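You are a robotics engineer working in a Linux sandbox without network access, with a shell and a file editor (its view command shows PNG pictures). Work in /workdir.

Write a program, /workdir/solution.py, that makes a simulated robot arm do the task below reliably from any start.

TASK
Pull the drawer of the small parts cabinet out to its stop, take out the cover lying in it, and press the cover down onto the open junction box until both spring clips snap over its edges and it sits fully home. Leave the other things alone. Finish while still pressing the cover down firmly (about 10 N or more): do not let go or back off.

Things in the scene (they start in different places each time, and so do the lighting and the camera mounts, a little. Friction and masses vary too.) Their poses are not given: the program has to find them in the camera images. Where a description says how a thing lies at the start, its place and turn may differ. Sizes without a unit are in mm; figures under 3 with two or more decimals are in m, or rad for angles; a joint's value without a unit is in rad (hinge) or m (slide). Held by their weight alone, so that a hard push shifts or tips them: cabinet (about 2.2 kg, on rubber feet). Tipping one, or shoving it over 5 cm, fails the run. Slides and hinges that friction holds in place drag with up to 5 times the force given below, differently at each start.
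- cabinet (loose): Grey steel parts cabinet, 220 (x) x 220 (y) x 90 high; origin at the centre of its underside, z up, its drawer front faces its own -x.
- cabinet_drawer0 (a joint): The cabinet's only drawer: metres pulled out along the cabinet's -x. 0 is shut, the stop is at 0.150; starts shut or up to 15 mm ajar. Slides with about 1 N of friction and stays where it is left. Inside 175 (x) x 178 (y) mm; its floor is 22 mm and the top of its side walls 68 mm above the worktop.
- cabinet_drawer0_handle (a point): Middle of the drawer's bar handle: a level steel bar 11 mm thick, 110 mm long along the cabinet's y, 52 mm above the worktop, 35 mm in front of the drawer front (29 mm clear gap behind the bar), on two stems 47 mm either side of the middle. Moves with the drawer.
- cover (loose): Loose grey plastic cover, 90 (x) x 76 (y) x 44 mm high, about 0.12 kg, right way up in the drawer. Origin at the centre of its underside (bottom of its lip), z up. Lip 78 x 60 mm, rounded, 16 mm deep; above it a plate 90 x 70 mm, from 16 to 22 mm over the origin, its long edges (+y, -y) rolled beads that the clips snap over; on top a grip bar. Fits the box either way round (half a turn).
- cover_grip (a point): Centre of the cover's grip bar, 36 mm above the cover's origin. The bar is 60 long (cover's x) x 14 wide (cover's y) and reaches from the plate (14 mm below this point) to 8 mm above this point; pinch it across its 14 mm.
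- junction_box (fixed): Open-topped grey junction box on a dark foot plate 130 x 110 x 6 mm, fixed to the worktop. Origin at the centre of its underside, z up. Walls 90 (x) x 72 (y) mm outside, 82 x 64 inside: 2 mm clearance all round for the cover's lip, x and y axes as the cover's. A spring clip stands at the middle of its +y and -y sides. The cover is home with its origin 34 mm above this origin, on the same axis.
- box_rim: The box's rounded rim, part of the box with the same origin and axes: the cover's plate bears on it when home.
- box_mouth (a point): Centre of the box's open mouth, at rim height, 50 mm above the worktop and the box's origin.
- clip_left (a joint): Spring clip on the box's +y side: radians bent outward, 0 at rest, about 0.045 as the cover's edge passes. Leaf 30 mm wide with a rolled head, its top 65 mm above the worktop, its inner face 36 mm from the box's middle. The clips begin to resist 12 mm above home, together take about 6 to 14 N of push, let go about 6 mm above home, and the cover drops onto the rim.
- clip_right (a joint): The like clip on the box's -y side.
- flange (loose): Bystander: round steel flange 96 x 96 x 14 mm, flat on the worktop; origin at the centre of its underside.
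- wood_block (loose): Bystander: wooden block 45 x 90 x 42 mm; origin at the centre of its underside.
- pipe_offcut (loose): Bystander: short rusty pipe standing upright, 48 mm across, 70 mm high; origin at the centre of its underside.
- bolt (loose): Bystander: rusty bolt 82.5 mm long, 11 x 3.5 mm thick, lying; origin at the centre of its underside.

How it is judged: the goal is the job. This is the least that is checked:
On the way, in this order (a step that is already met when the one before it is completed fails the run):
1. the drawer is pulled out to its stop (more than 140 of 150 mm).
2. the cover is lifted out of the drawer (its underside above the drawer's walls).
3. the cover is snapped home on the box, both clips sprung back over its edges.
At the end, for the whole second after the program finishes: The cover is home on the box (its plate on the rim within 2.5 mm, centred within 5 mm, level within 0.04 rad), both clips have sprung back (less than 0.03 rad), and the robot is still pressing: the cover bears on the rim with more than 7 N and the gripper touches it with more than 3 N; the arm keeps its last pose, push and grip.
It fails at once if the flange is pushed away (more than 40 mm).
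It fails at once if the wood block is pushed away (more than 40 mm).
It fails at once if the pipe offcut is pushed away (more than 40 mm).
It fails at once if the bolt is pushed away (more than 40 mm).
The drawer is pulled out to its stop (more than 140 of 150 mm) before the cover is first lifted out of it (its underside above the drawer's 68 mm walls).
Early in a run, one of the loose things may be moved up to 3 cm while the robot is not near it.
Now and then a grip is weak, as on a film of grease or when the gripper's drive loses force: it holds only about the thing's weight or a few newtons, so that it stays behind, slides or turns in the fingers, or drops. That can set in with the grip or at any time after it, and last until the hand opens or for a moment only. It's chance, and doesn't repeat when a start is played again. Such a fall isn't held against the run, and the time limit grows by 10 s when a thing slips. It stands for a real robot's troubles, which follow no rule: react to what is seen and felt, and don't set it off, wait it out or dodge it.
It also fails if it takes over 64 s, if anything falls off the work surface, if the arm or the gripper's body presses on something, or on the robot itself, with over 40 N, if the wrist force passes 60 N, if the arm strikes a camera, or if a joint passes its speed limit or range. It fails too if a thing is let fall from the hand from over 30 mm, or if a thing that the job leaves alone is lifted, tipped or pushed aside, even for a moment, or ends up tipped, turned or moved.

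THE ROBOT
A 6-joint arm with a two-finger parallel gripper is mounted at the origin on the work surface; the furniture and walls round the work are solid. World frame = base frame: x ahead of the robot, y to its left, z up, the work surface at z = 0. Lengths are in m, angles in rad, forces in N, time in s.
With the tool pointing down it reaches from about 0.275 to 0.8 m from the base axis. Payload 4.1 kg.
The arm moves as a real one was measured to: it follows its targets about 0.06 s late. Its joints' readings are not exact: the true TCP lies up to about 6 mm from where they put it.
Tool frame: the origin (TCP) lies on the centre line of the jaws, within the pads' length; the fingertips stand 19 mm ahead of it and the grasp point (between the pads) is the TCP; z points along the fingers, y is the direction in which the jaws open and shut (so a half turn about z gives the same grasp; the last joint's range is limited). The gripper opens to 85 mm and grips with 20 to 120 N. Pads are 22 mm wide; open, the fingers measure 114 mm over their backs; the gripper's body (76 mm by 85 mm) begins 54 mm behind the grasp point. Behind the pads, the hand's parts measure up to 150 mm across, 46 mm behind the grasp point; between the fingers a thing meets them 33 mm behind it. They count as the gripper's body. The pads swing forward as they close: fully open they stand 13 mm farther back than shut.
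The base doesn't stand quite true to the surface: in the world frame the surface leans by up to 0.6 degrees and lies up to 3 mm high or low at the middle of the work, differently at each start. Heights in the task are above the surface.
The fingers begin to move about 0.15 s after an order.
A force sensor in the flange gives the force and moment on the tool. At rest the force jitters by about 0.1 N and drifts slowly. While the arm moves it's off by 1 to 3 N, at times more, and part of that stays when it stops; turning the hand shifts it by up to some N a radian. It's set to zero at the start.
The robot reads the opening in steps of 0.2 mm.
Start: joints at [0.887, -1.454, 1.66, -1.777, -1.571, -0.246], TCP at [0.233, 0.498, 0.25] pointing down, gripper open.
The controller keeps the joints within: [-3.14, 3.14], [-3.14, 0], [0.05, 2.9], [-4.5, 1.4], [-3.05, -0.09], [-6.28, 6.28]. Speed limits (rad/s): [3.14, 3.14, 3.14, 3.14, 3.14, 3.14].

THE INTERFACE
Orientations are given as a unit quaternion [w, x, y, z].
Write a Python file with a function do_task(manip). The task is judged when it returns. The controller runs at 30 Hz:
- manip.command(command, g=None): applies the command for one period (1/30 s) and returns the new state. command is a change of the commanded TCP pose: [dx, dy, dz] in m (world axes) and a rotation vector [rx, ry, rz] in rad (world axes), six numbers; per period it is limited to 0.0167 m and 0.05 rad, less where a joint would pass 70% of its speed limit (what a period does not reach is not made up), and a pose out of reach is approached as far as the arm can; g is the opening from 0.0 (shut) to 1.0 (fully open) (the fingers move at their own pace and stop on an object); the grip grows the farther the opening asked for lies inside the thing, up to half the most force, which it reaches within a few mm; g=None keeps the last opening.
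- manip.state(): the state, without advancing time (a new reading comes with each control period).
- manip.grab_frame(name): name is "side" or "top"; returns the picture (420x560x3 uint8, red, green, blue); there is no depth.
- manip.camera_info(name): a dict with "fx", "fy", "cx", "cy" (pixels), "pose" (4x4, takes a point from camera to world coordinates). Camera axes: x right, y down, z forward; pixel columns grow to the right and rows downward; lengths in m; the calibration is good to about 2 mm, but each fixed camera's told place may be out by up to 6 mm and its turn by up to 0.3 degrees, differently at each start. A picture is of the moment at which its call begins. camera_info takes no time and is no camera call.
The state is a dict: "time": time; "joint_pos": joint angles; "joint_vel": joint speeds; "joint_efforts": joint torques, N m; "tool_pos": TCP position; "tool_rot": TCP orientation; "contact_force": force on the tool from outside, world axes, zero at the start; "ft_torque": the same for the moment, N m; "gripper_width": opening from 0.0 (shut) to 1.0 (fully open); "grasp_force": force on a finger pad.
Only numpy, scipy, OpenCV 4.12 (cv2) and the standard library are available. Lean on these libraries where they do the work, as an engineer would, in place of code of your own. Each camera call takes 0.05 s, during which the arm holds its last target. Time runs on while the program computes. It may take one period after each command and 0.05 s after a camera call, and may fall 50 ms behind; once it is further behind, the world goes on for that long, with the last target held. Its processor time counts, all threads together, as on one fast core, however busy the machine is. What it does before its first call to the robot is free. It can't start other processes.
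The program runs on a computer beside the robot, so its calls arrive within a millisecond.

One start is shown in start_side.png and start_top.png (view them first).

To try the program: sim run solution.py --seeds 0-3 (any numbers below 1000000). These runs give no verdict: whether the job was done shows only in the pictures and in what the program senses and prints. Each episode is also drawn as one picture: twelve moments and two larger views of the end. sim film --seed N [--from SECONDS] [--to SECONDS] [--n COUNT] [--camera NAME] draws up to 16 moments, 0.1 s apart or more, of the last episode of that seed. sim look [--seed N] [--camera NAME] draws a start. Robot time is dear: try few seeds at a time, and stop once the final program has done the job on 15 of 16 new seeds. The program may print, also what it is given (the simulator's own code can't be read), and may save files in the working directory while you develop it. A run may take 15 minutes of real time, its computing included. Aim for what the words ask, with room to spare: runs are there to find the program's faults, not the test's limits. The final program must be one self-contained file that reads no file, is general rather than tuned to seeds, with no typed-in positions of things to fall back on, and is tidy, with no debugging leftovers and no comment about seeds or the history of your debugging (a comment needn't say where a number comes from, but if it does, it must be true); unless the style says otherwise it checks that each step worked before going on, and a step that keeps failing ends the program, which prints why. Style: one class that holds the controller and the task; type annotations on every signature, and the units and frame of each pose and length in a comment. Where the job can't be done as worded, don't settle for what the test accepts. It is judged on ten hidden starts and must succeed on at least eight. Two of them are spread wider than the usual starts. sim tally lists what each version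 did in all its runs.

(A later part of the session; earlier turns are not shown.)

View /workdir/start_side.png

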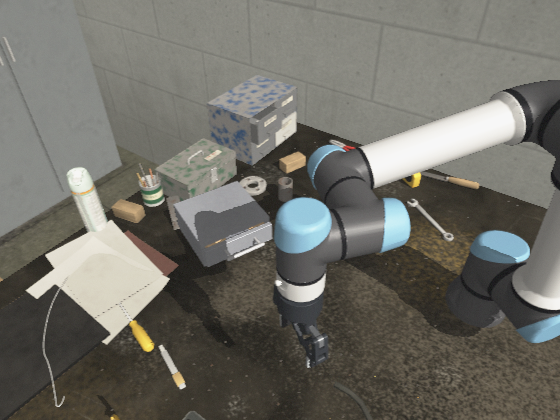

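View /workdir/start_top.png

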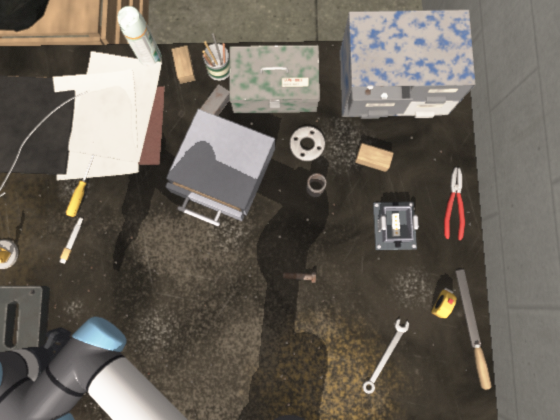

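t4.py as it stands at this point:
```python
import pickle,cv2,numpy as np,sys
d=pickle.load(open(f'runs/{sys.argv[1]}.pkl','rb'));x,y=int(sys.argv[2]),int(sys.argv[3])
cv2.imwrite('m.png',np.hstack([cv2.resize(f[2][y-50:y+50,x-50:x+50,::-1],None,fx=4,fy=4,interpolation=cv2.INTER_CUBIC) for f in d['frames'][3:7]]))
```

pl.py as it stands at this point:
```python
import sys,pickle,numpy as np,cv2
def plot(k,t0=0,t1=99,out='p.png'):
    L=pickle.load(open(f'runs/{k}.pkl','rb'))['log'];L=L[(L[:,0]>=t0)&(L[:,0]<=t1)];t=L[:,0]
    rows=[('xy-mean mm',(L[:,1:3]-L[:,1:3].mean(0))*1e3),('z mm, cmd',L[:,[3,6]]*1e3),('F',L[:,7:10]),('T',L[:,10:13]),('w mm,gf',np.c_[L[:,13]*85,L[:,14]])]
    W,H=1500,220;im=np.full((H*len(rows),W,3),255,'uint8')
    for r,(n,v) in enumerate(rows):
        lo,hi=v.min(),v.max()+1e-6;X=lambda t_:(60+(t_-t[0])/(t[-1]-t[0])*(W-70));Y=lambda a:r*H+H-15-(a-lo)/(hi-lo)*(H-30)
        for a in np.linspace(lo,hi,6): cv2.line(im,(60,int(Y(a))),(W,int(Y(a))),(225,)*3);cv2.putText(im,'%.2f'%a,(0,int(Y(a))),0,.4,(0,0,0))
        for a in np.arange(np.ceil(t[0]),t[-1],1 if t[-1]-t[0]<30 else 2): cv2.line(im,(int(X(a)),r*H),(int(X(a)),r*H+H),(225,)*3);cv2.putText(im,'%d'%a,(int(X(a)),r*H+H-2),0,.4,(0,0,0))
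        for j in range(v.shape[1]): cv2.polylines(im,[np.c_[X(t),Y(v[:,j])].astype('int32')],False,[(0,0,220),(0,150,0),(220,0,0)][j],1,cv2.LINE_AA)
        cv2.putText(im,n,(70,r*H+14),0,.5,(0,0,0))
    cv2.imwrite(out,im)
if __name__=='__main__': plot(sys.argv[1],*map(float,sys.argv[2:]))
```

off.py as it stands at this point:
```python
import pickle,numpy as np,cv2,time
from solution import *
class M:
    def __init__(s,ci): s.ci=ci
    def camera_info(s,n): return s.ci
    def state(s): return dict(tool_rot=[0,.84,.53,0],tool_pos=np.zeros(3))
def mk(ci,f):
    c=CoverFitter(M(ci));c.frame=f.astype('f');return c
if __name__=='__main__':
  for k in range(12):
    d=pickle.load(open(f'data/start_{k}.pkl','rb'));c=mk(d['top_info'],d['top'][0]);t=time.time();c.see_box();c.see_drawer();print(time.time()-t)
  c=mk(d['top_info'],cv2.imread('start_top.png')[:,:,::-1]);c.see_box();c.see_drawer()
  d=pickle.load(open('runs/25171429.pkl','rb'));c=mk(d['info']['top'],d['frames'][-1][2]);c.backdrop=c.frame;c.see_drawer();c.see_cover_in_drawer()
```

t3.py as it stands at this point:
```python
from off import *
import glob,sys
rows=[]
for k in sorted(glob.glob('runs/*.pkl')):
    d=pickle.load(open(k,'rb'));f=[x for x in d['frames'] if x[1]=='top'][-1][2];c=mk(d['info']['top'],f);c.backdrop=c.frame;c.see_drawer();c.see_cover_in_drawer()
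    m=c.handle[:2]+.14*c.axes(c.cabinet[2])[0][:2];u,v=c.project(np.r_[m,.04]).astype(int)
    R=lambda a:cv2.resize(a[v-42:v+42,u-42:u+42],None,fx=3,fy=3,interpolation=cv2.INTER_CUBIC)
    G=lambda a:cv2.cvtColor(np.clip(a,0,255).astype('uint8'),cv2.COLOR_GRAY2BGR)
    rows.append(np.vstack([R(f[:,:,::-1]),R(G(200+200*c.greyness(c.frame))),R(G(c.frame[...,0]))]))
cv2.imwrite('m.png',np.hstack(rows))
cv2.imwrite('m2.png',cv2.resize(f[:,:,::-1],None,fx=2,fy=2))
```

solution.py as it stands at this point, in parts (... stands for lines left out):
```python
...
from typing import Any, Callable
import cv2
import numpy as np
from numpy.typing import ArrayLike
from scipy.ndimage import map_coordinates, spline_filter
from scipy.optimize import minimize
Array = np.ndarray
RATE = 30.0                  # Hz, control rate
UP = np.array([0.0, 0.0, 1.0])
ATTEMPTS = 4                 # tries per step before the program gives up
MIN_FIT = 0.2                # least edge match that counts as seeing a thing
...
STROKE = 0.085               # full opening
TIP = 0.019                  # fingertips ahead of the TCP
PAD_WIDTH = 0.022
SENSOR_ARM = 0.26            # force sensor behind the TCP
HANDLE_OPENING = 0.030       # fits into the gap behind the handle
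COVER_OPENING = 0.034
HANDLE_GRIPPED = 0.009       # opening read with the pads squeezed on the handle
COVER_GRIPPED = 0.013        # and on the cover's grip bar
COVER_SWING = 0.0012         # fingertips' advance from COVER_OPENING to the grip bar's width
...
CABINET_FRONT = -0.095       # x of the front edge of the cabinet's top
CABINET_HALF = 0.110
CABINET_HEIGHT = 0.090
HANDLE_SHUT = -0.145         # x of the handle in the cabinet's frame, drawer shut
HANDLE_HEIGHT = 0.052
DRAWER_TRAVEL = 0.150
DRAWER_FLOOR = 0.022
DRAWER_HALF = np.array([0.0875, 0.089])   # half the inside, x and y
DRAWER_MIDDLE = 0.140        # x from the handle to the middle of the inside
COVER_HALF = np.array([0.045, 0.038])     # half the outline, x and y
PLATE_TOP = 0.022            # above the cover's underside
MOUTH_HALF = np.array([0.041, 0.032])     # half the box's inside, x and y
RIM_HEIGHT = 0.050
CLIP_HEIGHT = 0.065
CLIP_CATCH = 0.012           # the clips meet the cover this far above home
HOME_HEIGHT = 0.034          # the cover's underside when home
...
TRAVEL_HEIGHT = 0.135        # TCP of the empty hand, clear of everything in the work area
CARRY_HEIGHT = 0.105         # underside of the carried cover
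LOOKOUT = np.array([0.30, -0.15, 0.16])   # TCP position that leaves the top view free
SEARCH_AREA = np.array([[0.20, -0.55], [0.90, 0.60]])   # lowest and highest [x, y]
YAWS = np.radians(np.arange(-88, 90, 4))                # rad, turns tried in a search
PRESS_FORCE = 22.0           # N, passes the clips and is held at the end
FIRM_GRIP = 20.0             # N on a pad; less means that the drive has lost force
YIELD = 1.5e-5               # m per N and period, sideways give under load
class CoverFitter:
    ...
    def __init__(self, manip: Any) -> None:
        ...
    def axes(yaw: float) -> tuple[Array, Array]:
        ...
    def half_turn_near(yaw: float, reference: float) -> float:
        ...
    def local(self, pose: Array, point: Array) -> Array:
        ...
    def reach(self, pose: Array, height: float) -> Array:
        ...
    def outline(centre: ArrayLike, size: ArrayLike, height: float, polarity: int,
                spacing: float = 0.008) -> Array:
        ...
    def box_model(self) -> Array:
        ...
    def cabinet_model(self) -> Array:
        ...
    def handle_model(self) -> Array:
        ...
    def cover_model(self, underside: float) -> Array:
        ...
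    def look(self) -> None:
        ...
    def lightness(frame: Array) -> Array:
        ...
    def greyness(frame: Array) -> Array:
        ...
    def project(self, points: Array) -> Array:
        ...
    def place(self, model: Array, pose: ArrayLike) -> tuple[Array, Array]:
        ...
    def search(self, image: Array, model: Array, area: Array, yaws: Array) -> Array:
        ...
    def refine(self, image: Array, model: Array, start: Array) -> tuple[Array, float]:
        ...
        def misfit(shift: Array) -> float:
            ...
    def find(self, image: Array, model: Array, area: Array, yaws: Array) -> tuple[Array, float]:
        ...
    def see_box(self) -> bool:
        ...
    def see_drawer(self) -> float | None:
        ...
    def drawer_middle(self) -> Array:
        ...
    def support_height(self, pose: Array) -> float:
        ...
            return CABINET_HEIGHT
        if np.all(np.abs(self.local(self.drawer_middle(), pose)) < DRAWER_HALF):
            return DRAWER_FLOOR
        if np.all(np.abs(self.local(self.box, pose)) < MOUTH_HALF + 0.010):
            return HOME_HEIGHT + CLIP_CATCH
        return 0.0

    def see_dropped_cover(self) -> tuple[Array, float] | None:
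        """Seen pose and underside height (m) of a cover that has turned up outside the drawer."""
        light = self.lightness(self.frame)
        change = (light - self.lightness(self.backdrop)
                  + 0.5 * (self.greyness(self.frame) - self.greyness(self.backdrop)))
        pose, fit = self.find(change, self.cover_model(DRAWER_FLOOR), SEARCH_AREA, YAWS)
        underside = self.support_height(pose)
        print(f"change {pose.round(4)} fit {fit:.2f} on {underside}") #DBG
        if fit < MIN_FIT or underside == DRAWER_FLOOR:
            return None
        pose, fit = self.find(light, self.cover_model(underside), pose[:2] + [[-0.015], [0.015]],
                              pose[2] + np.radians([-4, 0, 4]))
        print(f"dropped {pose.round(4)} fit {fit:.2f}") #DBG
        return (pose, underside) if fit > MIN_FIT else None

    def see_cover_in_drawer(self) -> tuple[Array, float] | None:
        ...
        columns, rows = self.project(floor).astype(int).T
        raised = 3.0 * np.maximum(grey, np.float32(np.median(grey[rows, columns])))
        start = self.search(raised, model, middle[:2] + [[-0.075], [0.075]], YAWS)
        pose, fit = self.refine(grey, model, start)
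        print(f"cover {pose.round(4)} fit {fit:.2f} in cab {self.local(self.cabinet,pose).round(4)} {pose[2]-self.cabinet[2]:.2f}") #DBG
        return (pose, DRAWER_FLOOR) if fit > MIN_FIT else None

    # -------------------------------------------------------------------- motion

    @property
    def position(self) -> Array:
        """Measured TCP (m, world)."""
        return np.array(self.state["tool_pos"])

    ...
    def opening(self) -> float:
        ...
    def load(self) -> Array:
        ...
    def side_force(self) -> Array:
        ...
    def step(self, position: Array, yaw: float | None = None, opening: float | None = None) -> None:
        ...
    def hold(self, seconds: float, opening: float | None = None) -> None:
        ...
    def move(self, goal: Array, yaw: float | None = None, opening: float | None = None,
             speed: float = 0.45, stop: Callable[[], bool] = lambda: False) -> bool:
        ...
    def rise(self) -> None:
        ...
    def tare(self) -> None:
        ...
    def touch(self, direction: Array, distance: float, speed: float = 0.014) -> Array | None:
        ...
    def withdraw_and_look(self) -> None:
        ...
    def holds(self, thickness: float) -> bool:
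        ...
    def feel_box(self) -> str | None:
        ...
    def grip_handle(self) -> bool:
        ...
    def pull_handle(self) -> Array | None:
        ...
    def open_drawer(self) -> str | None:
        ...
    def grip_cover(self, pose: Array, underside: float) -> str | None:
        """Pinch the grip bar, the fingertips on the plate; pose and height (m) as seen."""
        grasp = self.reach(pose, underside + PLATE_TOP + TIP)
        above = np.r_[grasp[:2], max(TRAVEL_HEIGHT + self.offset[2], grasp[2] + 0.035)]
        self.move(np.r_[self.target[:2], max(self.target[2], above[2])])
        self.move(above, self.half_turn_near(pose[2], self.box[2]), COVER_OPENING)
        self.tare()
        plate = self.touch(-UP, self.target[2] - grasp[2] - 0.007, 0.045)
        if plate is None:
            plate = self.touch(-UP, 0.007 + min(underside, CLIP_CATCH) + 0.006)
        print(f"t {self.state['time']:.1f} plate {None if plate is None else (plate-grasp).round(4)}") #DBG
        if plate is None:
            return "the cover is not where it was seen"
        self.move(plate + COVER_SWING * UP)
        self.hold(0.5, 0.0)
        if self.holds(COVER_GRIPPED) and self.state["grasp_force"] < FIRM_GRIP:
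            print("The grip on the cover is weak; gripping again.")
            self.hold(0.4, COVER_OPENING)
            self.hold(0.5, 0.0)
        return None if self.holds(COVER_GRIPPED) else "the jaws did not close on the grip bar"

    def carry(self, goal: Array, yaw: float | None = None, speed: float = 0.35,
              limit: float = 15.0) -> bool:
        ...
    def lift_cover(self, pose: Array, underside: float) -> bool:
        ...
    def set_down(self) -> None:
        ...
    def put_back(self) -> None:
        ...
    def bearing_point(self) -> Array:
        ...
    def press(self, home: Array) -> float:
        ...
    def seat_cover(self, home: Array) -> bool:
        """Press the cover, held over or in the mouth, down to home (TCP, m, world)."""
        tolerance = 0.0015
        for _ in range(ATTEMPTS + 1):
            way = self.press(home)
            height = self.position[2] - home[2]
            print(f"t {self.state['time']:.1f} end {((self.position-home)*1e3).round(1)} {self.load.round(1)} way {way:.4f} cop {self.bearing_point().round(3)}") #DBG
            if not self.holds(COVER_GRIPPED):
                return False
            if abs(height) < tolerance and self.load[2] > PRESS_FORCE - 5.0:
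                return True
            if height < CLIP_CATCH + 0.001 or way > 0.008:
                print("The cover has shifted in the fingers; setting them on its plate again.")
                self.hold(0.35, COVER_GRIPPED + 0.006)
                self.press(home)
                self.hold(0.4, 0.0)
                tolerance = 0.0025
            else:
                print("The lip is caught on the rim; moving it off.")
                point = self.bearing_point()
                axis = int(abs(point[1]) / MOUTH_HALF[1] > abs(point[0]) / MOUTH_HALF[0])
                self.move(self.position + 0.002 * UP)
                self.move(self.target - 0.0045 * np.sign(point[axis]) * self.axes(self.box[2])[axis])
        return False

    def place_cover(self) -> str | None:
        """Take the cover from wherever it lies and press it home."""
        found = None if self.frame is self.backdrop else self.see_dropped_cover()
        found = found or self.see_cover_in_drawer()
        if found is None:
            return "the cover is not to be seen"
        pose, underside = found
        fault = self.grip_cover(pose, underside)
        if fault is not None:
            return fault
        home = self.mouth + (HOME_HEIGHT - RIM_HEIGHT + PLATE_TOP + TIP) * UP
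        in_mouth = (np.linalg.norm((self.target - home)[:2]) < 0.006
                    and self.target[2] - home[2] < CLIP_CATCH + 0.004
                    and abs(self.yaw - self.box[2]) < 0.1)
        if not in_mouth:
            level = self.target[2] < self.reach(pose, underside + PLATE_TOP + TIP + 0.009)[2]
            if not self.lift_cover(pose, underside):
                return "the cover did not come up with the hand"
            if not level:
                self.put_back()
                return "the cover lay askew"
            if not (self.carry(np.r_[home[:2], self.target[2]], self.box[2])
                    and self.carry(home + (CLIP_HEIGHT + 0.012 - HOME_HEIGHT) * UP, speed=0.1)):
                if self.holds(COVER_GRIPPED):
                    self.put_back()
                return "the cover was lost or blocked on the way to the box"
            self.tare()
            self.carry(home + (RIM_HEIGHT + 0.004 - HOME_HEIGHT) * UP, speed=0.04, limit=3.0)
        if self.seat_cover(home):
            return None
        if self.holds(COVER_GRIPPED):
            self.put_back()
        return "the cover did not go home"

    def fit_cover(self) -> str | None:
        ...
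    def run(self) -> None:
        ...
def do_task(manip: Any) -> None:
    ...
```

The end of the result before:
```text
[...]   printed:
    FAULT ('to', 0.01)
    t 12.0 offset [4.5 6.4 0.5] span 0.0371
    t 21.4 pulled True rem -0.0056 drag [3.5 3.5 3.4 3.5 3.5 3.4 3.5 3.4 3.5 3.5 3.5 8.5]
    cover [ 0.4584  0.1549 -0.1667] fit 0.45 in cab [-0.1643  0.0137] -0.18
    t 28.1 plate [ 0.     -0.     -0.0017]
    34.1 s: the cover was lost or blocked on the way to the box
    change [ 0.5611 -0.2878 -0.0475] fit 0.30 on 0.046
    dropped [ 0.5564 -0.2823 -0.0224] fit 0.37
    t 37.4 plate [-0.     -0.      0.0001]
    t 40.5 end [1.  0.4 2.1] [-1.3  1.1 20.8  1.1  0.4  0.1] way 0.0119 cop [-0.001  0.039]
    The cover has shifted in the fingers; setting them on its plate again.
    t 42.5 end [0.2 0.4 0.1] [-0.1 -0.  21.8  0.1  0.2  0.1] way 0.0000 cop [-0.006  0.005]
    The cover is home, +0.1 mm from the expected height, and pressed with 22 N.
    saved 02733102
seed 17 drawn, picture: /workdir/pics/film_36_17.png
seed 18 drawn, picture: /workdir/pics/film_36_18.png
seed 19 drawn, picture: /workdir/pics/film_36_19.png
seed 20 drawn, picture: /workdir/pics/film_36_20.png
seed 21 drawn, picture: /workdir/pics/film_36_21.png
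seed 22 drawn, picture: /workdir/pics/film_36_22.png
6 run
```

```bash
cd /workdir; python3 t4.py 05041925 170 255; python3 pl.py 05041925 29 34; sim film --seed 20 --from 30.7 --to 32.2 --n 12 --camera side
```

View /workdir/m.png

View /workdir/pics/film_36_17.png

```text
picture: /workdir/pics/part_1_20.png
```

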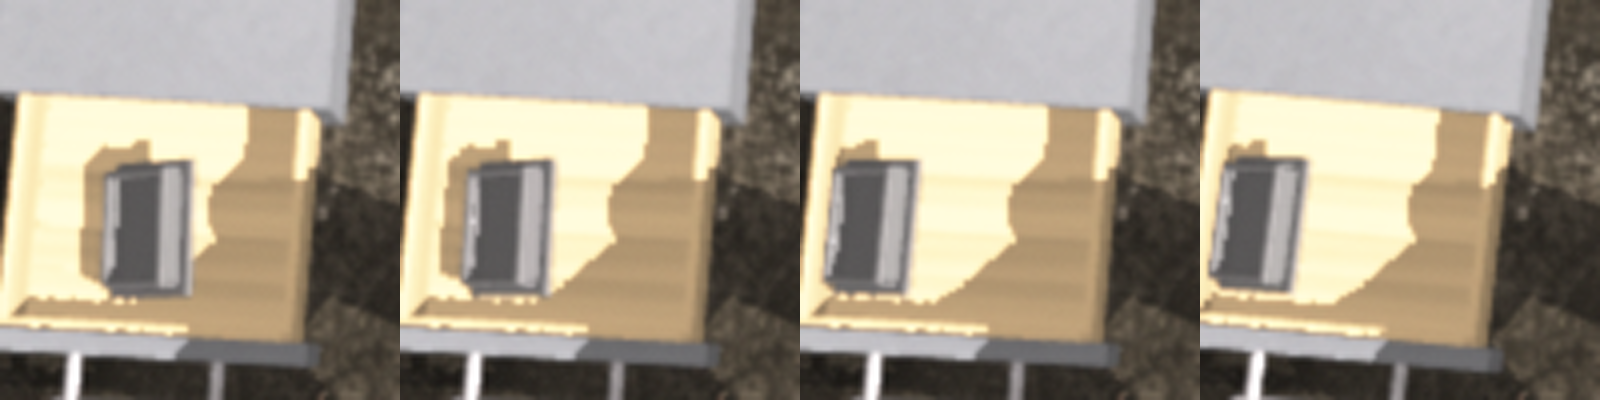

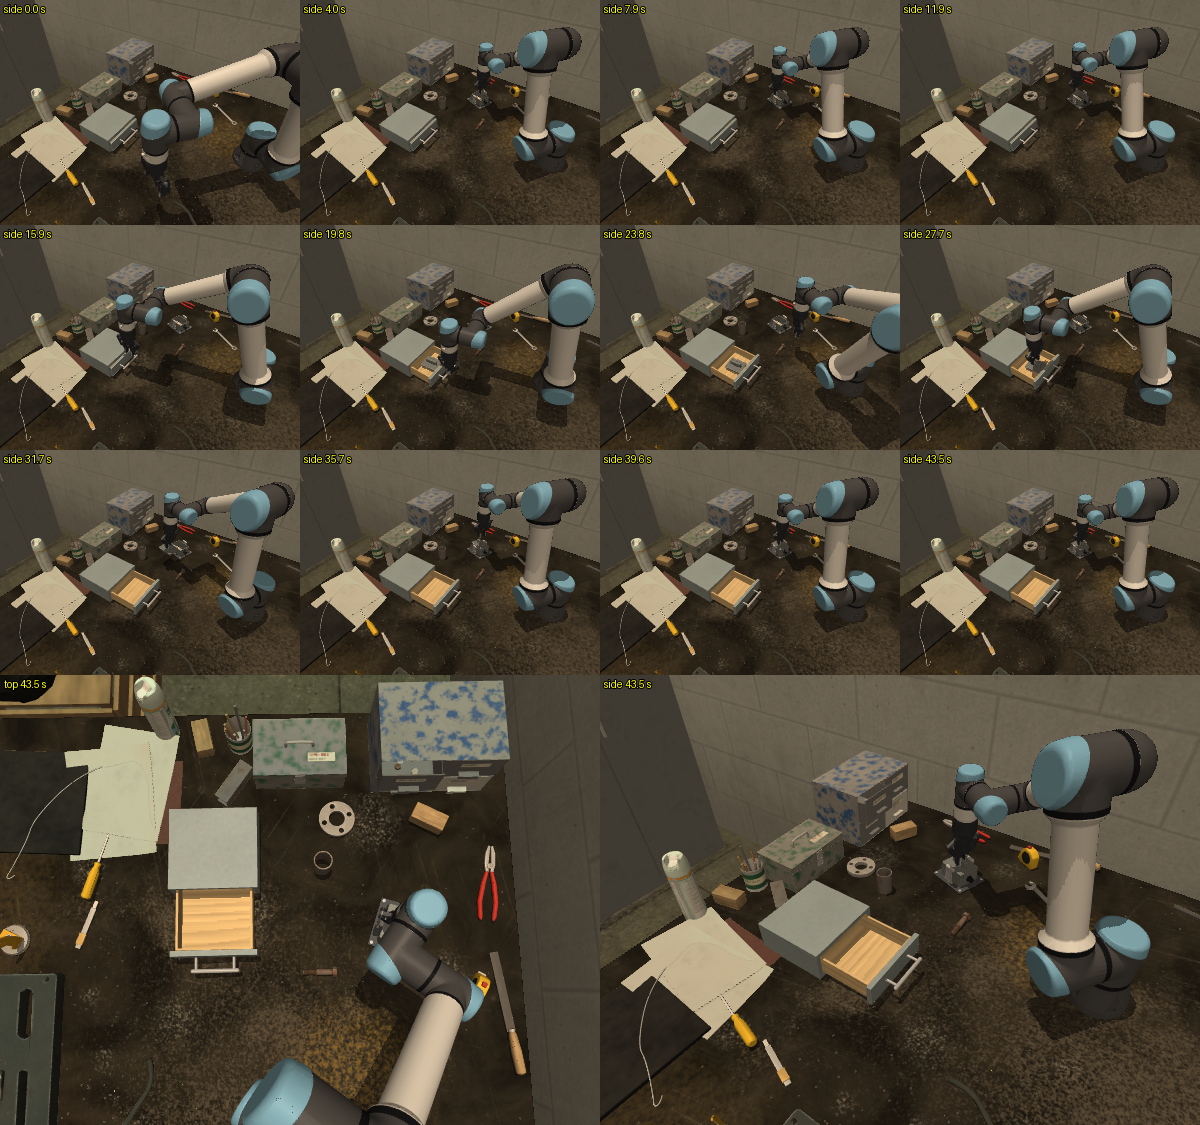

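```bash
cd /workdir; python3 - <<'E'
s=open('src.py').read()
def rep(a,b):
    global s
    assert s.count(a)==1,a
    s=s.replace(a,b)
def between(a,b,new):
    global s
    i=s.index(a);j=s.index(b,i);s=s[:i]+new+s[j:]
between('    def see_dropped_cover','    # -------------------------------------------------------------------- motion','''    def match_in_drawer(self) -> tuple[Array, float]:
        """Seen pose and fit of the best match for the cover on the drawer's floor."""
        grey, middle = self.greyness(self.frame), self.drawer_middle()
        model = self.cover_model(DRAWER_FLOOR)
        # Levelling everything up to the floor's own value hides the shaded walls, whose
        # corners can outvote a pale cover on overexposed wood.
        floor, _ = self.place(self.outline((0, 0), (0.11, 0.13), DRAWER_FLOOR, 0), middle)
        columns, rows = self.project(floor).astype(int).T
        raised = 3.0 * np.maximum(grey, np.float32(np.median(grey[rows, columns])))
        start = self.search(raised, model, middle[:2] + [[-0.075], [0.075]], YAWS)
        return self.refine(grey, model, start)

    def match_dropped(self) -> tuple[Array, float]:
        """Seen pose and fit of the best match for a cover that has turned up elsewhere."""
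        light = self.lightness(self.frame)
        change = (light - self.lightness(self.backdrop)
                  + 0.5 * (self.greyness(self.frame) - self.greyness(self.backdrop)))
        pose, fit = self.find(change, self.cover_model(DRAWER_FLOOR), SEARCH_AREA, YAWS)
        underside = self.support_height(pose)
        if fit < MIN_FIT / 2 or underside == DRAWER_FLOOR:
            return pose, 0.0
        return self.find(light, self.cover_model(underside), pose[:2] + [[-0.015], [0.015]],
                         pose[2] + np.radians([-4, 0, 4]))

    def see_cover(self) -> Array | None:
        """The cover's seen pose."""
        matches = [self.match_in_drawer()]
        if self.frame is not self.backdrop:
            matches.append(self.match_dropped())
        pose, fit = max(matches, key=lambda match: match[1])
        print("cover", [(p.round(4), round(f, 2)) for p, f in matches], self.support_height(pose)) #DBG
        return pose if fit > MIN_FIT else None

''')
rep('''        found = None if self.frame is self.backdrop else self.see_dropped_cover()
        found = found or self.see_cover_in_drawer()
        if found is None:
            return "the cover is not to be seen"
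        pose, underside = found
''','''        pose = self.see_cover()
        if pose is None:
            return "the cover is not to be seen"
        underside = self.support_height(pose)
''')
rep('''        return None if self.holds(COVER_GRIPPED) else "the jaws did not close on the grip bar"
''','''        if not self.holds(COVER_GRIPPED):
            return "the jaws did not close on the grip bar (the cover may have turned over)"
        return None
''')
open('src.py','w').write(s)
E
cat > t6.py <<'E'
import pickle,glob,numpy as np,src
from off import M
for k in sorted(glob.glob('runs/*.pkl')):
    d=pickle.load(open(k,'rb'));F=[f[2].astype('f') for f in d['frames'] if f[1]=='top']
    c=src.CoverFitter(M(d['info']['top']));c.frame=F[0];c.see_box();print(k)
    if '25171429' in k: continue
    op=False
    for f in F[2:]:
        c.frame=f;o=c.see_drawer()
        if not op and o>.146: op=True;c.backdrop=f
        if op: c.see_cover()
E
python3 t6.py | grep -v -E "^(box|cab)"; grep -v '#DBG' src.py | python3 -c "
import sys;s=sys.stdin.read();open('solution.py','w').write(s)"; cat solution.py; awk 'length>100' solution.py
```

```text
runs/02733102.pkl
cover [(array([ 0.4584,  0.1549, -0.1667]), np.float64(0.45))] 0.022
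cover [(array([ 0.4528,  0.1115, -1.5842]), np.float64(0.08)), (array([ 0.5564, -0.2823, -0.0224]), np.float64(0.37))] 0.046
runs/03368954.pkl
cover [(array([0.5454, 0.1721, 0.3519]), np.float64(0.58))] 0.022
runs/05041925.pkl
cover [(array([0.4534, 0.3004, 0.0037]), np.float64(0.77))] 0.022
cover [(array([ 0.4605,  0.317 , -0.0209]), np.float64(0.42)), (array([ 0.4596,  0.3143, -0.0077]), 0.0)] 0.022
cover [(array([ 0.4619,  0.3424, -0.0295]), np.float64(0.4)), (array([ 0.4668,  0.3347, -1.5907]), 0.0)] 0.022
cover [(array([ 0.4627,  0.3657, -0.0725]), np.float64(0.41)), (array([ 0.4667,  0.3242, -1.5793]), 0.0)] 0.022
cover [(array([ 0.4647,  0.3741, -0.12  ]), np.float64(0.36)), (array([0.4656, 0.3828, 1.5366]), 0.0)] 0.022
runs/07047728.pkl
cover [(array([ 0.5108,  0.208 , -0.4291]), np.float64(0.46))] 0.022
runs/17202485.pkl
cover [(array([0.5221, 0.292 , 0.2046]), np.float64(0.68))] 0.022
cover [(array([0.5202, 0.2888, 0.1865]), np.float64(0.69)), (array([0.52  , 0.2883, 0.191 ]), 0.0)] 0.022
runs/21687532.pkl
cover [(array([ 0.5412,  0.3254, -0.0783]), np.float64(0.65))] 0.022
cover [(array([0.5355, 0.3524, 1.497 ]), np.float64(0.15)), (array([0.5697, 0.1057, 0.0462]), np.float64(0.31))] 0.0
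cover [(array([0.6251, 0.2382, 1.5258]), np.float64(0.13)), (array([0.5702, 0.0992, 0.0461]), np.float64(0.35))] 0.0
cover [(array([0.5355, 0.3524, 1.4983]), np.float64(0.15)), (array([ 0.5705,  0.0697, -0.1171]), np.float64(0.34))] 0.0
cover [(array([0.5354, 0.3524, 1.4959]), np.float64(0.15)), (array([ 0.566 ,  0.0521, -0.1525]), np.float64(0.37))] 0.0
runs/21948911.pkl
cover [(array([0.5736, 0.2121, 0.0849]), np.float64(0.46))] 0.022
runs/23174305.pkl
cover [(array([ 0.5386,  0.2501, -0.1695]), np.float64(0.54))] 0.022
runs/25171429.pkl
runs/32799060.pkl
cover [(array([0.4953, 0.3608, 0.2901]), np.float64(0.64))] 0.022
runs/36352230.pkl
cover [(array([ 0.5161,  0.3387, -0.0416]), np.float64(0.34))] 0.022
runs/41655599.pkl
cover [(array([0.4505, 0.3535, 0.0751]), np.float64(0.53))] 0.022
runs/43309660.pkl
cover [(array([0.5126, 0.1704, 0.0702]), np.float64(0.78))] 0.022
runs/55376843.pkl
cover [(array([ 0.537 ,  0.1849, -0.5244]), np.float64(0.58))] 0.022
runs/58590552.pkl
cover [(array([ 0.4675,  0.3986, -0.054 ]), np.float64(0.51))] 0.022
runs/58961199.pkl
cover [(array([ 0.576 ,  0.2307, -0.6282]), np.float64(0.61))] 0.022
runs/63135578.pkl
cover [(array([0.5077, 0.3068, 0.1042]), np.float64(0.59))] 0.022
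runs/63414109.pkl
cover [(array([0.5134, 0.2485, 0.0999]), np.float64(0.64))] 0.022
cover [(array([ 0.4703,  0.2053, -1.5642]), np.float64(0.18)), (array([ 0.4989, -0.2109, -0.3243]), np.float64(0.31))] 0.046
runs/70446269.pkl
cover [(array([ 0.5076,  0.3196, -0.3568]), np.float64(0.52))] 0.022
runs/82417499.pkl
cover [(array([0.4739, 0.3052, 0.2563]), np.float64(0.49))] 0.022
cover [(array([0.5123, 0.2578, 0.4252]), np.float64(0.2)), (array([0.5972, 0.0359, 0.0691]), np.float64(0.68))] 0.0
runs/89244845.pkl
cover [(array([ 0.4999,  0.2179, -0.0218]), np.float64(0.38))] 0.022
runs/97530779.pkl
cover [(array([ 0.5013,  0.3094, -0.4218]), np.float64(0.45))] 0.022
cover [(array([0.4655, 0.2746, 1.1484]), np.float64(0.17)), (array([ 0.4456, -0.1735,  0.0434]), np.float64(0.37))] 0.046
runs/99206406.pkl
cover [(array([0.4306, 0.286 , 0.2011]), np.float64(0.67))] 0.022
"""Open the cabinet's drawer, take the cover out and snap it onto the junction box.

The top camera finds things by matching edge models. Its calibration and the arm's are
together worse than the cover's 2 mm clearance, so the box is first felt out with the
fingers, which also gives the offset from camera to arm coordinates.

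Conventions: m, rad, N and s in the world frame, unless a comment says otherwise.
A "pose" is a planar [x, y, yaw]. A "seen" pose is in the world frame as the camera
reports it; positions handed to the arm are in the world frame as its joints report it.
The tool always points down; its yaw is the heading of its x axis (the jaws move along y).
"""
from typing import Any, Callable

import cv2
import numpy as np
from numpy.typing import ArrayLike
from scipy.ndimage import map_coordinates, spline_filter
from scipy.optimize import minimize

Array = np.ndarray

RATE = 30.0                  # Hz, control rate
UP = np.array([0.0, 0.0, 1.0])
ATTEMPTS = 4                 # tries per step before the program gives up
MIN_FIT = 0.2                # least edge match that counts as seeing a thing

# Hand: m, tool frame.
STROKE = 0.085               # full opening
TIP = 0.019                  # fingertips ahead of the TCP
PAD_WIDTH = 0.022
SENSOR_ARM = 0.26            # force sensor behind the TCP
HANDLE_OPENING = 0.030       # fits into the gap behind the handle
COVER_OPENING = 0.034
HANDLE_GRIPPED = 0.009       # opening read with the pads squeezed on the handle
COVER_GRIPPED = 0.013        # and on the cover's grip bar
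COVER_SWING = 0.0012         # fingertips' advance from COVER_OPENING to the grip bar's width

# Things: m, in each thing's own frame; heights are above the worktop.
CABINET_FRONT = -0.095       # x of the front edge of the cabinet's top
CABINET_HALF = 0.110
CABINET_HEIGHT = 0.090
HANDLE_SHUT = -0.145         # x of the handle in the cabinet's frame, drawer shut
HANDLE_HEIGHT = 0.052
DRAWER_TRAVEL = 0.150
DRAWER_FLOOR = 0.022
DRAWER_HALF = np.array([0.0875, 0.089])   # half the inside, x and y
DRAWER_MIDDLE = 0.140        # x from the handle to the middle of the inside
COVER_HALF = np.array([0.045, 0.038])     # half the outline, x and y
PLATE_TOP = 0.022            # above the cover's underside
MOUTH_HALF = np.array([0.041, 0.032])     # half the box's inside, x and y
RIM_HEIGHT = 0.050
CLIP_HEIGHT = 0.065
CLIP_CATCH = 0.012           # the clips meet the cover this far above home
HOME_HEIGHT = 0.034          # the cover's underside when home

# Motion: m, world frame.
TRAVEL_HEIGHT = 0.135        # TCP of the empty hand, clear of everything in the work area
CARRY_HEIGHT = 0.100         # underside of the carried cover
LOOKOUT = np.array([0.30, -0.15, 0.16])   # TCP position that leaves the top view free
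SEARCH_AREA = np.array([[0.20, -0.55], [0.90, 0.60]])   # lowest and highest [x, y]
YAWS = np.radians(np.arange(-88, 90, 4))                # rad, turns tried in a search

PRESS_FORCE = 22.0           # N, passes the clips and is held at the end
FIRM_GRIP = 20.0             # N on a pad; less means that the drive has lost force
YIELD = 1.5e-5               # m per N and period, sideways give under load


class CoverFitter:
    """The arm's controller, the vision and the steps of the task."""

    def __init__(self, manip: Any) -> None:
        self.manip = manip
        self.camera = manip.camera_info("top")
        self.state = manip.state()
        _, qx, qy, _ = self.state["tool_rot"]
        self.target = self.position      # m, commanded TCP, world frame
        self.yaw = 2.0 * np.arctan(qy / qx)   # rad, commanded tool yaw
        self.zero = np.zeros(6)          # N and N m, world axes: the unloaded sensor's reading
        self.offset = np.zeros(3)        # m, world axes: from seen to felt, at the box
        self.drawer_shift = np.zeros(3)  # m, world axes: what that offset lacks at the drawer
        self.box = np.zeros(3)           # seen pose of the box
        self.mouth = np.zeros(3)         # m, centre of the box's mouth as felt by the arm
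        self.cabinet = np.zeros(3)       # seen pose of the cabinet
        self.handle = np.zeros(3)        # seen pose of the handle
        self.frame = np.zeros(0)         # latest top picture
        self.backdrop = np.zeros(0)      # top picture with the cover still in the open drawer

    # ------------------------------------------------------------------ geometry

    @staticmethod
    def axes(yaw: float) -> tuple[Array, Array]:
        """World unit vectors of the x and y axes of a frame turned by yaw (rad)."""
        c, s = np.cos(yaw), np.sin(yaw)
        return np.array([c, s, 0.0]), np.array([-s, c, 0.0])

    @staticmethod
    def half_turn_near(yaw: float, reference: float) -> float:
        """Of yaw and its half turns, the one nearest to reference (all rad)."""
        return reference + (yaw - reference + np.pi / 2) % np.pi - np.pi / 2

    def local(self, pose: Array, point: Array) -> Array:
        """[x, y] (m) of a world point in the frame of a pose."""
        return np.array(self.axes(pose[2]))[:, :2] @ (point[:2] - pose[:2])

    def reach(self, pose: Array, height: float) -> Array:
        """Arm position (m, world) at a height (m) above the worktop over a seen pose."""
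        to_box = np.linalg.norm(pose[:2] - self.box[:2])
        to_drawer = np.linalg.norm(pose[:2] - self.drawer_middle()[:2])
        shift = self.drawer_shift * to_box / (to_box + to_drawer)
        return np.array([pose[0], pose[1], height]) + self.offset + shift

    # --------------------------------------------------------------- edge models
    # A model has a row per edge point: x, y, z (m, the thing's frame), the unit normal
    # nx, ny, and a polarity: +1 lighter along the normal, -1 darker, 0 either.

    @staticmethod
    def outline(centre: ArrayLike, size: ArrayLike, height: float, polarity: int,
                spacing: float = 0.008) -> Array:
        """Model of a level rectangle, normals inward; lengths in m, the thing's frame."""
        rows = []
        size = np.asarray(size)
        for normal in np.array([[1, 0], [-1, 0], [0, 1], [0, -1]]):
            along = np.abs(normal[::-1])
            count = max(2, round(size @ along / spacing))
            for share in (np.arange(count) + 0.5) / count - 0.5:
                point = centre + size * (share * along - normal / 2)
                rows.append([*point, height, *normal, polarity])
        return np.array(rows)

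    def box_model(self) -> Array:
        """Foot plate, terminal strip, rim, clip heads and foot screws (m, box frame)."""
        parts = [self.outline((0, 0), (0.130, 0.110), 0.006, 1),
                 self.outline((0, 0), (0.061, 0.020), 0.020, 1),
                 self.outline((0, 0), (0.090, 0.072), RIM_HEIGHT, 1, 0.016),
                 self.outline((0, 0), 2 * MOUTH_HALF, RIM_HEIGHT, -1, 0.016)]
        for side in (-1, 1):
            parts.append(self.outline((0, side * 0.042), (0.035, 0.011), 0.064, 1))
            parts += [self.outline((end * 0.0574, side * 0.0476), (0.010, 0.010), 0.010, 1)
                      for end in (-1, 1)]
        return np.vstack(parts)

    def cabinet_model(self) -> Array:
        """The cabinet's top (m, cabinet frame)."""
        return self.outline((0.0075, 0), (0.205, 0.222), CABINET_HEIGHT, 0, 0.016)

    def handle_model(self) -> Array:
        """The bar and the sides of its stems (m, from the bar's middle, cabinet axes)."""
        stems = np.vstack([self.outline((0.019, y), (0.022, 0.008), HANDLE_HEIGHT, 1, 0.005)
                           for y in (-0.047, 0.047)])
        bar = self.outline((0, 0), (0.011, 0.116), HANDLE_HEIGHT, 1)
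        return np.vstack([bar, stems[stems[:, 3] == 0]])

    def cover_model(self, underside: float) -> Array:
        """The cover's plate (m, cover frame), its underside that high (m) above the worktop."""
        return self.outline((0, 0), 2 * COVER_HALF, underside + PLATE_TOP - 0.003, 1, 0.006)

    # -------------------------------------------------------------------- vision

    def look(self) -> None:
        """Take a top picture."""
        self.frame = self.manip.grab_frame("top").astype(np.float32)

    @staticmethod
    def lightness(frame: Array) -> Array:
        """Log brightness, in which an edge is as strong in a shadow as outside it."""
        return np.log(frame.mean(axis=2) + 20.0)

    @staticmethod
    def greyness(frame: Array) -> Array:
        """Blue against yellow: high on grey plastic; low on wood and worktop, shaded or not."""
        red, green, blue = np.log(frame + 20.0).transpose(2, 0, 1)
        return 4.0 * blue - 2.0 * (red + green)

    def project(self, points: Array) -> Array:
        """Top-camera pixels [column, row] of world points (m)."""
        cam = self.camera
        ray = (points - cam["pose"][:3, 3]) @ cam["pose"][:3, :3]
        return ray[..., :2] / ray[..., 2:] * [cam["fx"], cam["fy"]] + [cam["cx"], cam["cy"]]

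    def place(self, model: Array, pose: ArrayLike) -> tuple[Array, Array]:
        """World points (m) and normals of a model standing at a pose."""
        turn = np.array(self.axes(pose[2]))
        origin = np.array([pose[0], pose[1], 0.0])
        return model[:, :2] @ turn + model[:, 2:3] * UP + origin, model[:, 3:5] @ turn

    def search(self, image: Array, model: Array, area: Array, yaws: Array) -> Array:
        """Best pose of a model on a 3 mm grid over an area (m, world) and the yaws (rad)."""
        cell = 0.003
        pad = int(np.hypot(model[:, 0], model[:, 1]).max() / cell) + 2
        nx, ny = ((area[1] - area[0]) / cell).astype(int) + 1
        gx, gy = area[0][:, None, None] + cell * np.mgrid[-pad:nx + pad, -pad:ny + pad]
        slopes = {}
        for height in np.unique(model[:, 2]):
            pixels = self.project(np.dstack([gx, gy, np.full_like(gx, height)]))
            plan = cv2.remap(image, pixels.astype(np.float32), None, cv2.INTER_LINEAR,
                             borderMode=cv2.BORDER_REPLICATE)
            dx, dy = cv2.Sobel(plan, -1, 0, 1), cv2.Sobel(plan, -1, 1, 0)
            norm = cv2.magnitude(dx, dy) + 0.6
            slopes[height] = dx / norm, dy / norm
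        kinds, kind_of = np.unique(model[:, 2:], axis=0, return_inverse=True)
        best_votes, best = -np.inf, np.zeros(3)
        for yaw in yaws:
            points, normals = self.place(model, (0.0, 0.0, yaw))
            cells = pad + np.rint(points[:, :2] / cell).astype(int)
            votes = np.zeros((nx, ny), np.float32)
            for kind, (height, _, _, polarity) in enumerate(kinds):
                members = kind_of.ravel() == kind
                normal = normals[members][0] * (polarity or 1)
                slope = cv2.addWeighted(slopes[height][0], normal[0],
                                        slopes[height][1], normal[1], 0)
                slope = slope if polarity else np.abs(slope)
                for i, j in cells[members]:
                    votes += slope[i:i + nx, j:j + ny]
            if votes.max() > best_votes:
                best_votes = votes.max()
                i, j = np.unravel_index(votes.argmax(), votes.shape)
                best = np.array([*(area[0] + cell * np.array([i, j])), yaw])
        return best

    def refine(self, image: Array, model: Array, start: Array) -> tuple[Array, float]:
        """Seen pose near start, to a fraction of a pixel, and how well it fits (up to 1)."""
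        spline = spline_filter(cv2.GaussianBlur(image, (0, 0), 0.5))
        scale = np.array([0.002, 0.002, 0.03])   # m, m, rad

        def misfit(shift: Array) -> float:
< truncated lines 284-435 >
...ld direction, up to a distance (m) at a speed
        (m/s). Returns the TCP (m, world) at the contact and stays there, or None."""
        for _ in range(int(np.ceil(distance / speed * RATE))):
            self.step(self.target + direction * speed / RATE)
            if self.state["grasp_force"] > 0.8 or -self.load[:3] @ direction > 7.0:
                contact = self.position
                self.step(contact)
                return contact
        return None

    def withdraw_and_look(self) -> None:
        """Take a picture with the arm out of the way, always in the same posture."""
        self.rise()
        self.move(LOOKOUT, self.box[2] + np.pi / 4)
        self.hold(0.1)
        self.look()

    def holds(self, thickness: float) -> bool:
        """Whether the shut jaws have stopped at about this opening (m)."""
        return abs(self.opening - thickness) < 0.003

    # ---------------------------------------------------------------------- task
    # Each step returns None when it has worked, or else what went wrong.

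    def feel_box(self) -> str | None:
        """Measure the box's mouth by touching its walls and rim with the shut fingers."""
        self.look()
        if not self.see_box():
            return "the junction box is not to be seen"
        ex, ey = self.axes(self.box[2])
        self.offset = np.zeros(3)
        self.rise()
        self.move(self.reach(self.box, TRAVEL_HEIGHT), self.box[2], 0.0)
        self.move(self.reach(self.box, CLIP_HEIGHT + TIP + 0.008))
        self.tare()
        if self.touch(-UP, self.target[2] - (RIM_HEIGHT + TIP - 0.013), 0.04) is not None:
            self.withdraw_and_look()
            return "the fingers do not enter the box"

        self.move(self.target + 0.010 * ex)
        end = self.touch(ex, 0.04)
        left = right = rim = None
        if end is not None:
            self.move(end - 0.002 * ex + 0.002 * ey)
            left = self.touch(ey, 0.04)
        if left is not None:
            self.move(left - 0.028 * ey)
            right = self.touch(-ey, 0.025)
        if right is not None:
            inside = (left + right) / 2
            self.move(inside)
            above = inside + 0.025 * UP
            self.move(above)
            self.move(above + (0.004 + PAD_WIDTH / 2) * ex)
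            rim = self.touch(-UP, 0.024)
        if rim is None:
            self.withdraw_and_look()
            return "the box's walls are not where they were seen"
        self.mouth = (ex * (end @ ex + PAD_WIDTH / 2 - MOUTH_HALF[0]) + ey * (inside @ ey)
                      + UP * (rim[2] - TIP))
        self.offset = self.mouth - self.reach(self.box, RIM_HEIGHT)
        return None

    def grip_handle(self) -> bool:
        """Lower one finger into the gap behind the handle and close on the bar."""
        inward, _ = self.axes(self.cabinet[2])
        yaw = self.half_turn_near(self.cabinet[2] + np.pi / 2, self.yaw)
        # Aimed a little outward, so that closing draws the drawer and doesn't push the cabinet.
        grasp = self.reach(self.handle, HANDLE_HEIGHT + 0.011) - 0.003 * inward
        self.move(np.r_[grasp[:2], TRAVEL_HEIGHT + self.offset[2]], yaw, HANDLE_OPENING)
        self.move(grasp + 0.05 * UP)
        self.tare()
        for shift in (0.0, -0.006, 0.006):
            self.move(np.r_[(grasp + shift * inward)[:2], self.target[2]])
            contact = self.touch(-UP, self.target[2] - grasp[2], 0.04)
            if contact is not None:
                self.move(contact + 0.0015 * UP)
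            if contact is None or contact[2] < grasp[2] + 0.005:
                self.hold(0.5, 0.0)
                return self.holds(HANDLE_GRIPPED)
        return False

    def pull_handle(self) -> Array | None:
        """Draw the gripped handle to the stop; returns the TCP there (m, world) unless it slips."""
        inward, across = self.axes(self.cabinet[2])
        stop = self.reach(self.cabinet, 0.0) + (HANDLE_SHUT - DRAWER_TRAVEL) * inward
        speed, drag, reached = 0.0, [], False
        while self.holds(HANDLE_GRIPPED) and not reached:
            remaining = (self.target - stop) @ inward
            speed = min(speed + 0.3 / RATE, 0.10, max(0.012, 3.0 * (remaining - 0.006)))
            give = (self.side_force @ across) * across + self.load[2] * UP
            self.step(self.target - inward * speed / RATE + YIELD * give)
            # The cabinet slides under little more than the drawer's own drag, so the stop
            # is told by a small step in the pull.
            drag.append(self.side_force @ inward)
            limit = min(np.median(drag[-8:-2]) + 1.5, 7.5) if len(drag) > 8 else 7.5
            reached = drag[-1] > (limit if remaining < 0.010 else 15.0) or remaining < -0.012
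        at_stop = self.position if reached else None
        self.step(self.position)
        return at_stop

    def open_drawer(self) -> str | None:
        """Pull the drawer out, and check in the picture that it stands at its stop."""
        self.withdraw_and_look()
        if self.see_drawer() is None:
            return "the cabinet is not to be seen"
        at_stop = self.pull_handle() if self.grip_handle() else None
        self.hold(0.35, HANDLE_OPENING - 0.006)
        self.withdraw_and_look()
        out = self.see_drawer()
        if at_stop is None or out is None or out < DRAWER_TRAVEL - 0.004:
            return "the drawer did not come out to its stop"
        inward, _ = self.axes(self.cabinet[2])
        error = (at_stop - self.reach(self.handle, HANDLE_HEIGHT)) @ inward
        self.drawer_shift = inward * error
        self.backdrop = self.frame
        return None

    def close_on_cover(self) -> None:
        """Shut the jaws slowly, giving way sideways in case the cover cannot slide."""
        for opening in [*np.arange(self.opening, COVER_GRIPPED - 0.003, -0.001), *np.zeros(10)]:
            self.step(self.target + YIELD * self.side_force, opening=opening)

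    def grip_cover(self, pose: Array, underside: float) -> str | None:
        """Pinch the grip bar, the fingertips on the plate; pose and height (m) as seen."""
        grasp = self.reach(pose, underside + PLATE_TOP + TIP)
        above = np.r_[grasp[:2], max(TRAVEL_HEIGHT + self.offset[2], grasp[2] + 0.035)]
        self.move(np.r_[self.target[:2], max(self.target[2], above[2])])
        self.move(above, self.half_turn_near(pose[2], self.box[2]), COVER_OPENING)
        self.tare()
        plate = self.touch(-UP, self.target[2] - grasp[2] - 0.007, 0.045)
        if plate is None:
            plate = self.touch(-UP, 0.007 + min(underside, CLIP_CATCH) + 0.006)
        if plate is None:
            return "the cover is not where it was seen"
        self.move(plate + COVER_SWING * UP)
        self.close_on_cover()
        if self.holds(COVER_GRIPPED) and self.state["grasp_force"] < FIRM_GRIP:
            print("The grip on the cover is weak; gripping again.")
            self.hold(0.4, COVER_GRIPPED + 0.008)
            self.close_on_cover()
        if not self.holds(COVER_GRIPPED):
            return "the jaws did not close on the grip bar (the cover may have turned over)"
        return None

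    def carry(self, goal: Array, yaw: float | None = None, speed: float = 0.4,
              limit: float = 15.0) -> bool:
        """Move the held cover (goal m, yaw rad, speed m/s; world). False if it is lost on
        the way or meets more than the limit (N)."""
        return self.move(goal, yaw, speed=speed, stop=lambda: (
            not self.holds(COVER_GRIPPED) or np.linalg.norm(self.load[:3]) > limit))

    def lift_cover(self, pose: Array, underside: float) -> bool:
        """Lift the gripped cover to the carrying height; pose and height (m) as seen."""
        start = self.target
        if underside == DRAWER_FLOOR:
            inward, _ = self.axes(self.cabinet[2])
            extent = np.abs(np.array(self.axes(pose[2])) @ inward) @ COVER_HALF
            overhang = self.local(self.cabinet, pose)[0] + extent + 0.008 - CABINET_FRONT
            if overhang > 0.0:
                self.carry(start + 0.004 * UP - overhang * inward, speed=0.05)
        height = max(start[2] + 0.015, CARRY_HEIGHT + PLATE_TOP + TIP + self.offset[2])
        if self.carry(np.r_[self.target[:2], height], speed=0.15):
            return True
        if self.holds(COVER_GRIPPED):
            self.set_down()
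        return False

    def set_down(self) -> None:
        """Lower the held cover until something bears it."""
        self.hold(0.2)
        while (self.holds(COVER_GRIPPED) and self.load[2] < 5.0
               and self.target[2] > PLATE_TOP + TIP - 0.010):
            self.step(self.target - 0.035 / RATE * UP)
        self.step(self.position)

    def put_back(self) -> None:
        """Stand the held cover on the drawer's flat floor, for a fresh look and grip."""
        middle = self.drawer_middle()
        above = self.reach(middle, CARRY_HEIGHT + PLATE_TOP + TIP)
        above -= 0.025 * self.axes(middle[2])[0]
        above[2] = max(above[2], self.target[2])
        if (self.carry(np.r_[self.target[:2], above[2]], speed=0.15, limit=30.0)
                and self.carry(above, self.half_turn_near(middle[2], self.yaw))):
            self.tare()
            self.carry(above - 0.04 * UP, speed=0.1, limit=5.0)
        self.set_down()

    def bearing_point(self) -> Array:
        """Where the cover is borne: [x, y] (m) from the TCP, in the box's axes."""
        force, moment = self.load[:3], self.load[3:]
        about_lip = moment + np.cross((SENSOR_ARM + TIP + 0.016) * UP, force)
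        point = np.cross(UP, about_lip) / max(force[2], 5.0)
        return np.array(self.axes(self.box[2]))[:, :2] @ point[:2]

    def press(self, home: Array) -> float:
        """Press toward home (TCP, m, world), giving way sideways, until the hand stands still
        or is empty. Returns the way (m) gone since the first contact."""
        path, first_contact = [], None
        while len(path) < 8 * RATE and self.opening > COVER_GRIPPED - 0.003:
            force, height = self.load[:3], self.position[2] - home[2]
            # A lip caught by one edge gets less, or the cover would turn in the fingers.
            caught = height > CLIP_CATCH + 0.002 and np.linalg.norm(self.bearing_point()) > 0.025
            wanted = 12.0 if caught else PRESS_FORCE
            down = np.clip(2e-5 * (wanted - force[2]), -0.0004, 0.0004)
            self.step(self.target - down * UP + YIELD * force * [1, 1, 0])
            path.append(self.position)
            if first_contact is None and force[2] > 3.0:
                first_contact = self.position[2]
            still = len(path) > 15 and np.linalg.norm(path[-1] - path[-15]) < 0.00025
            if (still and force[2] > wanted - 2.5) or height < -0.005:
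                break
        return 0.0 if first_contact is None else first_contact - self.position[2]

    def seat_cover(self, home: Array) -> bool:
        """Press the cover, held over or in the mouth, down to home (TCP, m, world)."""
        tolerance = 0.0015
        for _ in range(ATTEMPTS + 1):
            way = self.press(home)
            height = self.position[2] - home[2]
            if not self.holds(COVER_GRIPPED):
                return False
            if abs(height) < tolerance and self.load[2] > PRESS_FORCE - 5.0:
                print(f"The cover is home, {height * 1000:+.1f} mm from the expected height, "
                      f"and pressed with {self.load[2]:.0f} N.")
                return True
            if height < CLIP_CATCH + 0.001 or way > 0.008:
                print("The cover has shifted in the fingers; setting them on its plate again.")
                self.hold(0.35, COVER_GRIPPED + 0.006)
                self.press(home)
                self.close_on_cover()
                tolerance = 0.0025
            else:
                print("The lip is caught on the rim; moving it off.")
                point = self.bearing_point()
                axis = int(abs(point[1]) / MOUTH_HALF[1] > abs(point[0]) / MOUTH_HALF[0])
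                self.move(self.position + 0.002 * UP)
                self.move(self.target - 0.0045 * np.sign(point[axis]) * self.axes(self.box[2])[axis])
        return False

    def place_cover(self) -> str | None:
        """Take the cover from wherever it lies and press it home."""
        pose = self.see_cover()
        if pose is None:
            return "the cover is not to be seen"
        underside = self.support_height(pose)
        fault = self.grip_cover(pose, underside)
        if fault is not None:
            return fault
        home = self.mouth + (HOME_HEIGHT - RIM_HEIGHT + PLATE_TOP + TIP) * UP
        in_mouth = (np.linalg.norm((self.target - home)[:2]) < 0.006
                    and self.target[2] - home[2] < CLIP_CATCH + 0.004
                    and abs(self.yaw - self.box[2]) < 0.1)
        if not in_mouth:
            level = self.target[2] < self.reach(pose, underside + PLATE_TOP + TIP + 0.009)[2]
            if not self.lift_cover(pose, underside):
                return "the cover did not come up with the hand"
            if not level:
                self.put_back()
                return "the cover lay askew"
            if not (self.carry(np.r_[home[:2], self.target[2]], self.box[2])
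                    and self.carry(home + (CLIP_HEIGHT + 0.012 - HOME_HEIGHT) * UP, speed=0.1)):
                if self.holds(COVER_GRIPPED):
                    self.put_back()
                return "the cover was lost or blocked on the way to the box"
            self.tare()
            self.carry(home + (RIM_HEIGHT + 0.004 - HOME_HEIGHT) * UP, speed=0.04, limit=3.0)
        if self.seat_cover(home):
            return None
        if self.holds(COVER_GRIPPED):
            self.put_back()
        return "the cover did not go home"

    def fit_cover(self) -> str | None:
        """Place the cover; after a failure, clear the view for the next try."""
        fault = self.place_cover()
        if fault is not None:
            self.hold(0.4, COVER_OPENING)
            self.withdraw_and_look()
            self.see_drawer()
        return fault

    def run(self) -> None:
        """Do the steps in order, retrying each; the arm is left pressing on the cover."""
        for stage in (self.feel_box, self.open_drawer, self.fit_cover):
            for _ in range(ATTEMPTS):
                fault = stage()
                if fault is None:
                    break
                print(f"{self.state['time']:.1f} s: {fault}")
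            else:
                print(f"Giving up: {stage.__name__} failed {ATTEMPTS} times; last, {fault}.")
                return


def do_task(manip: Any) -> None:
    """Entry point."""
    CoverFitter(manip).run()
            return -np.tanh(np.where(model[:, 5] == 0, np.abs(rise), rise * model[:, 5]) / 0.6).mean()
                self.move(self.target - 0.0045 * np.sign(point[axis]) * self.axes(self.box[2])[axis])
```

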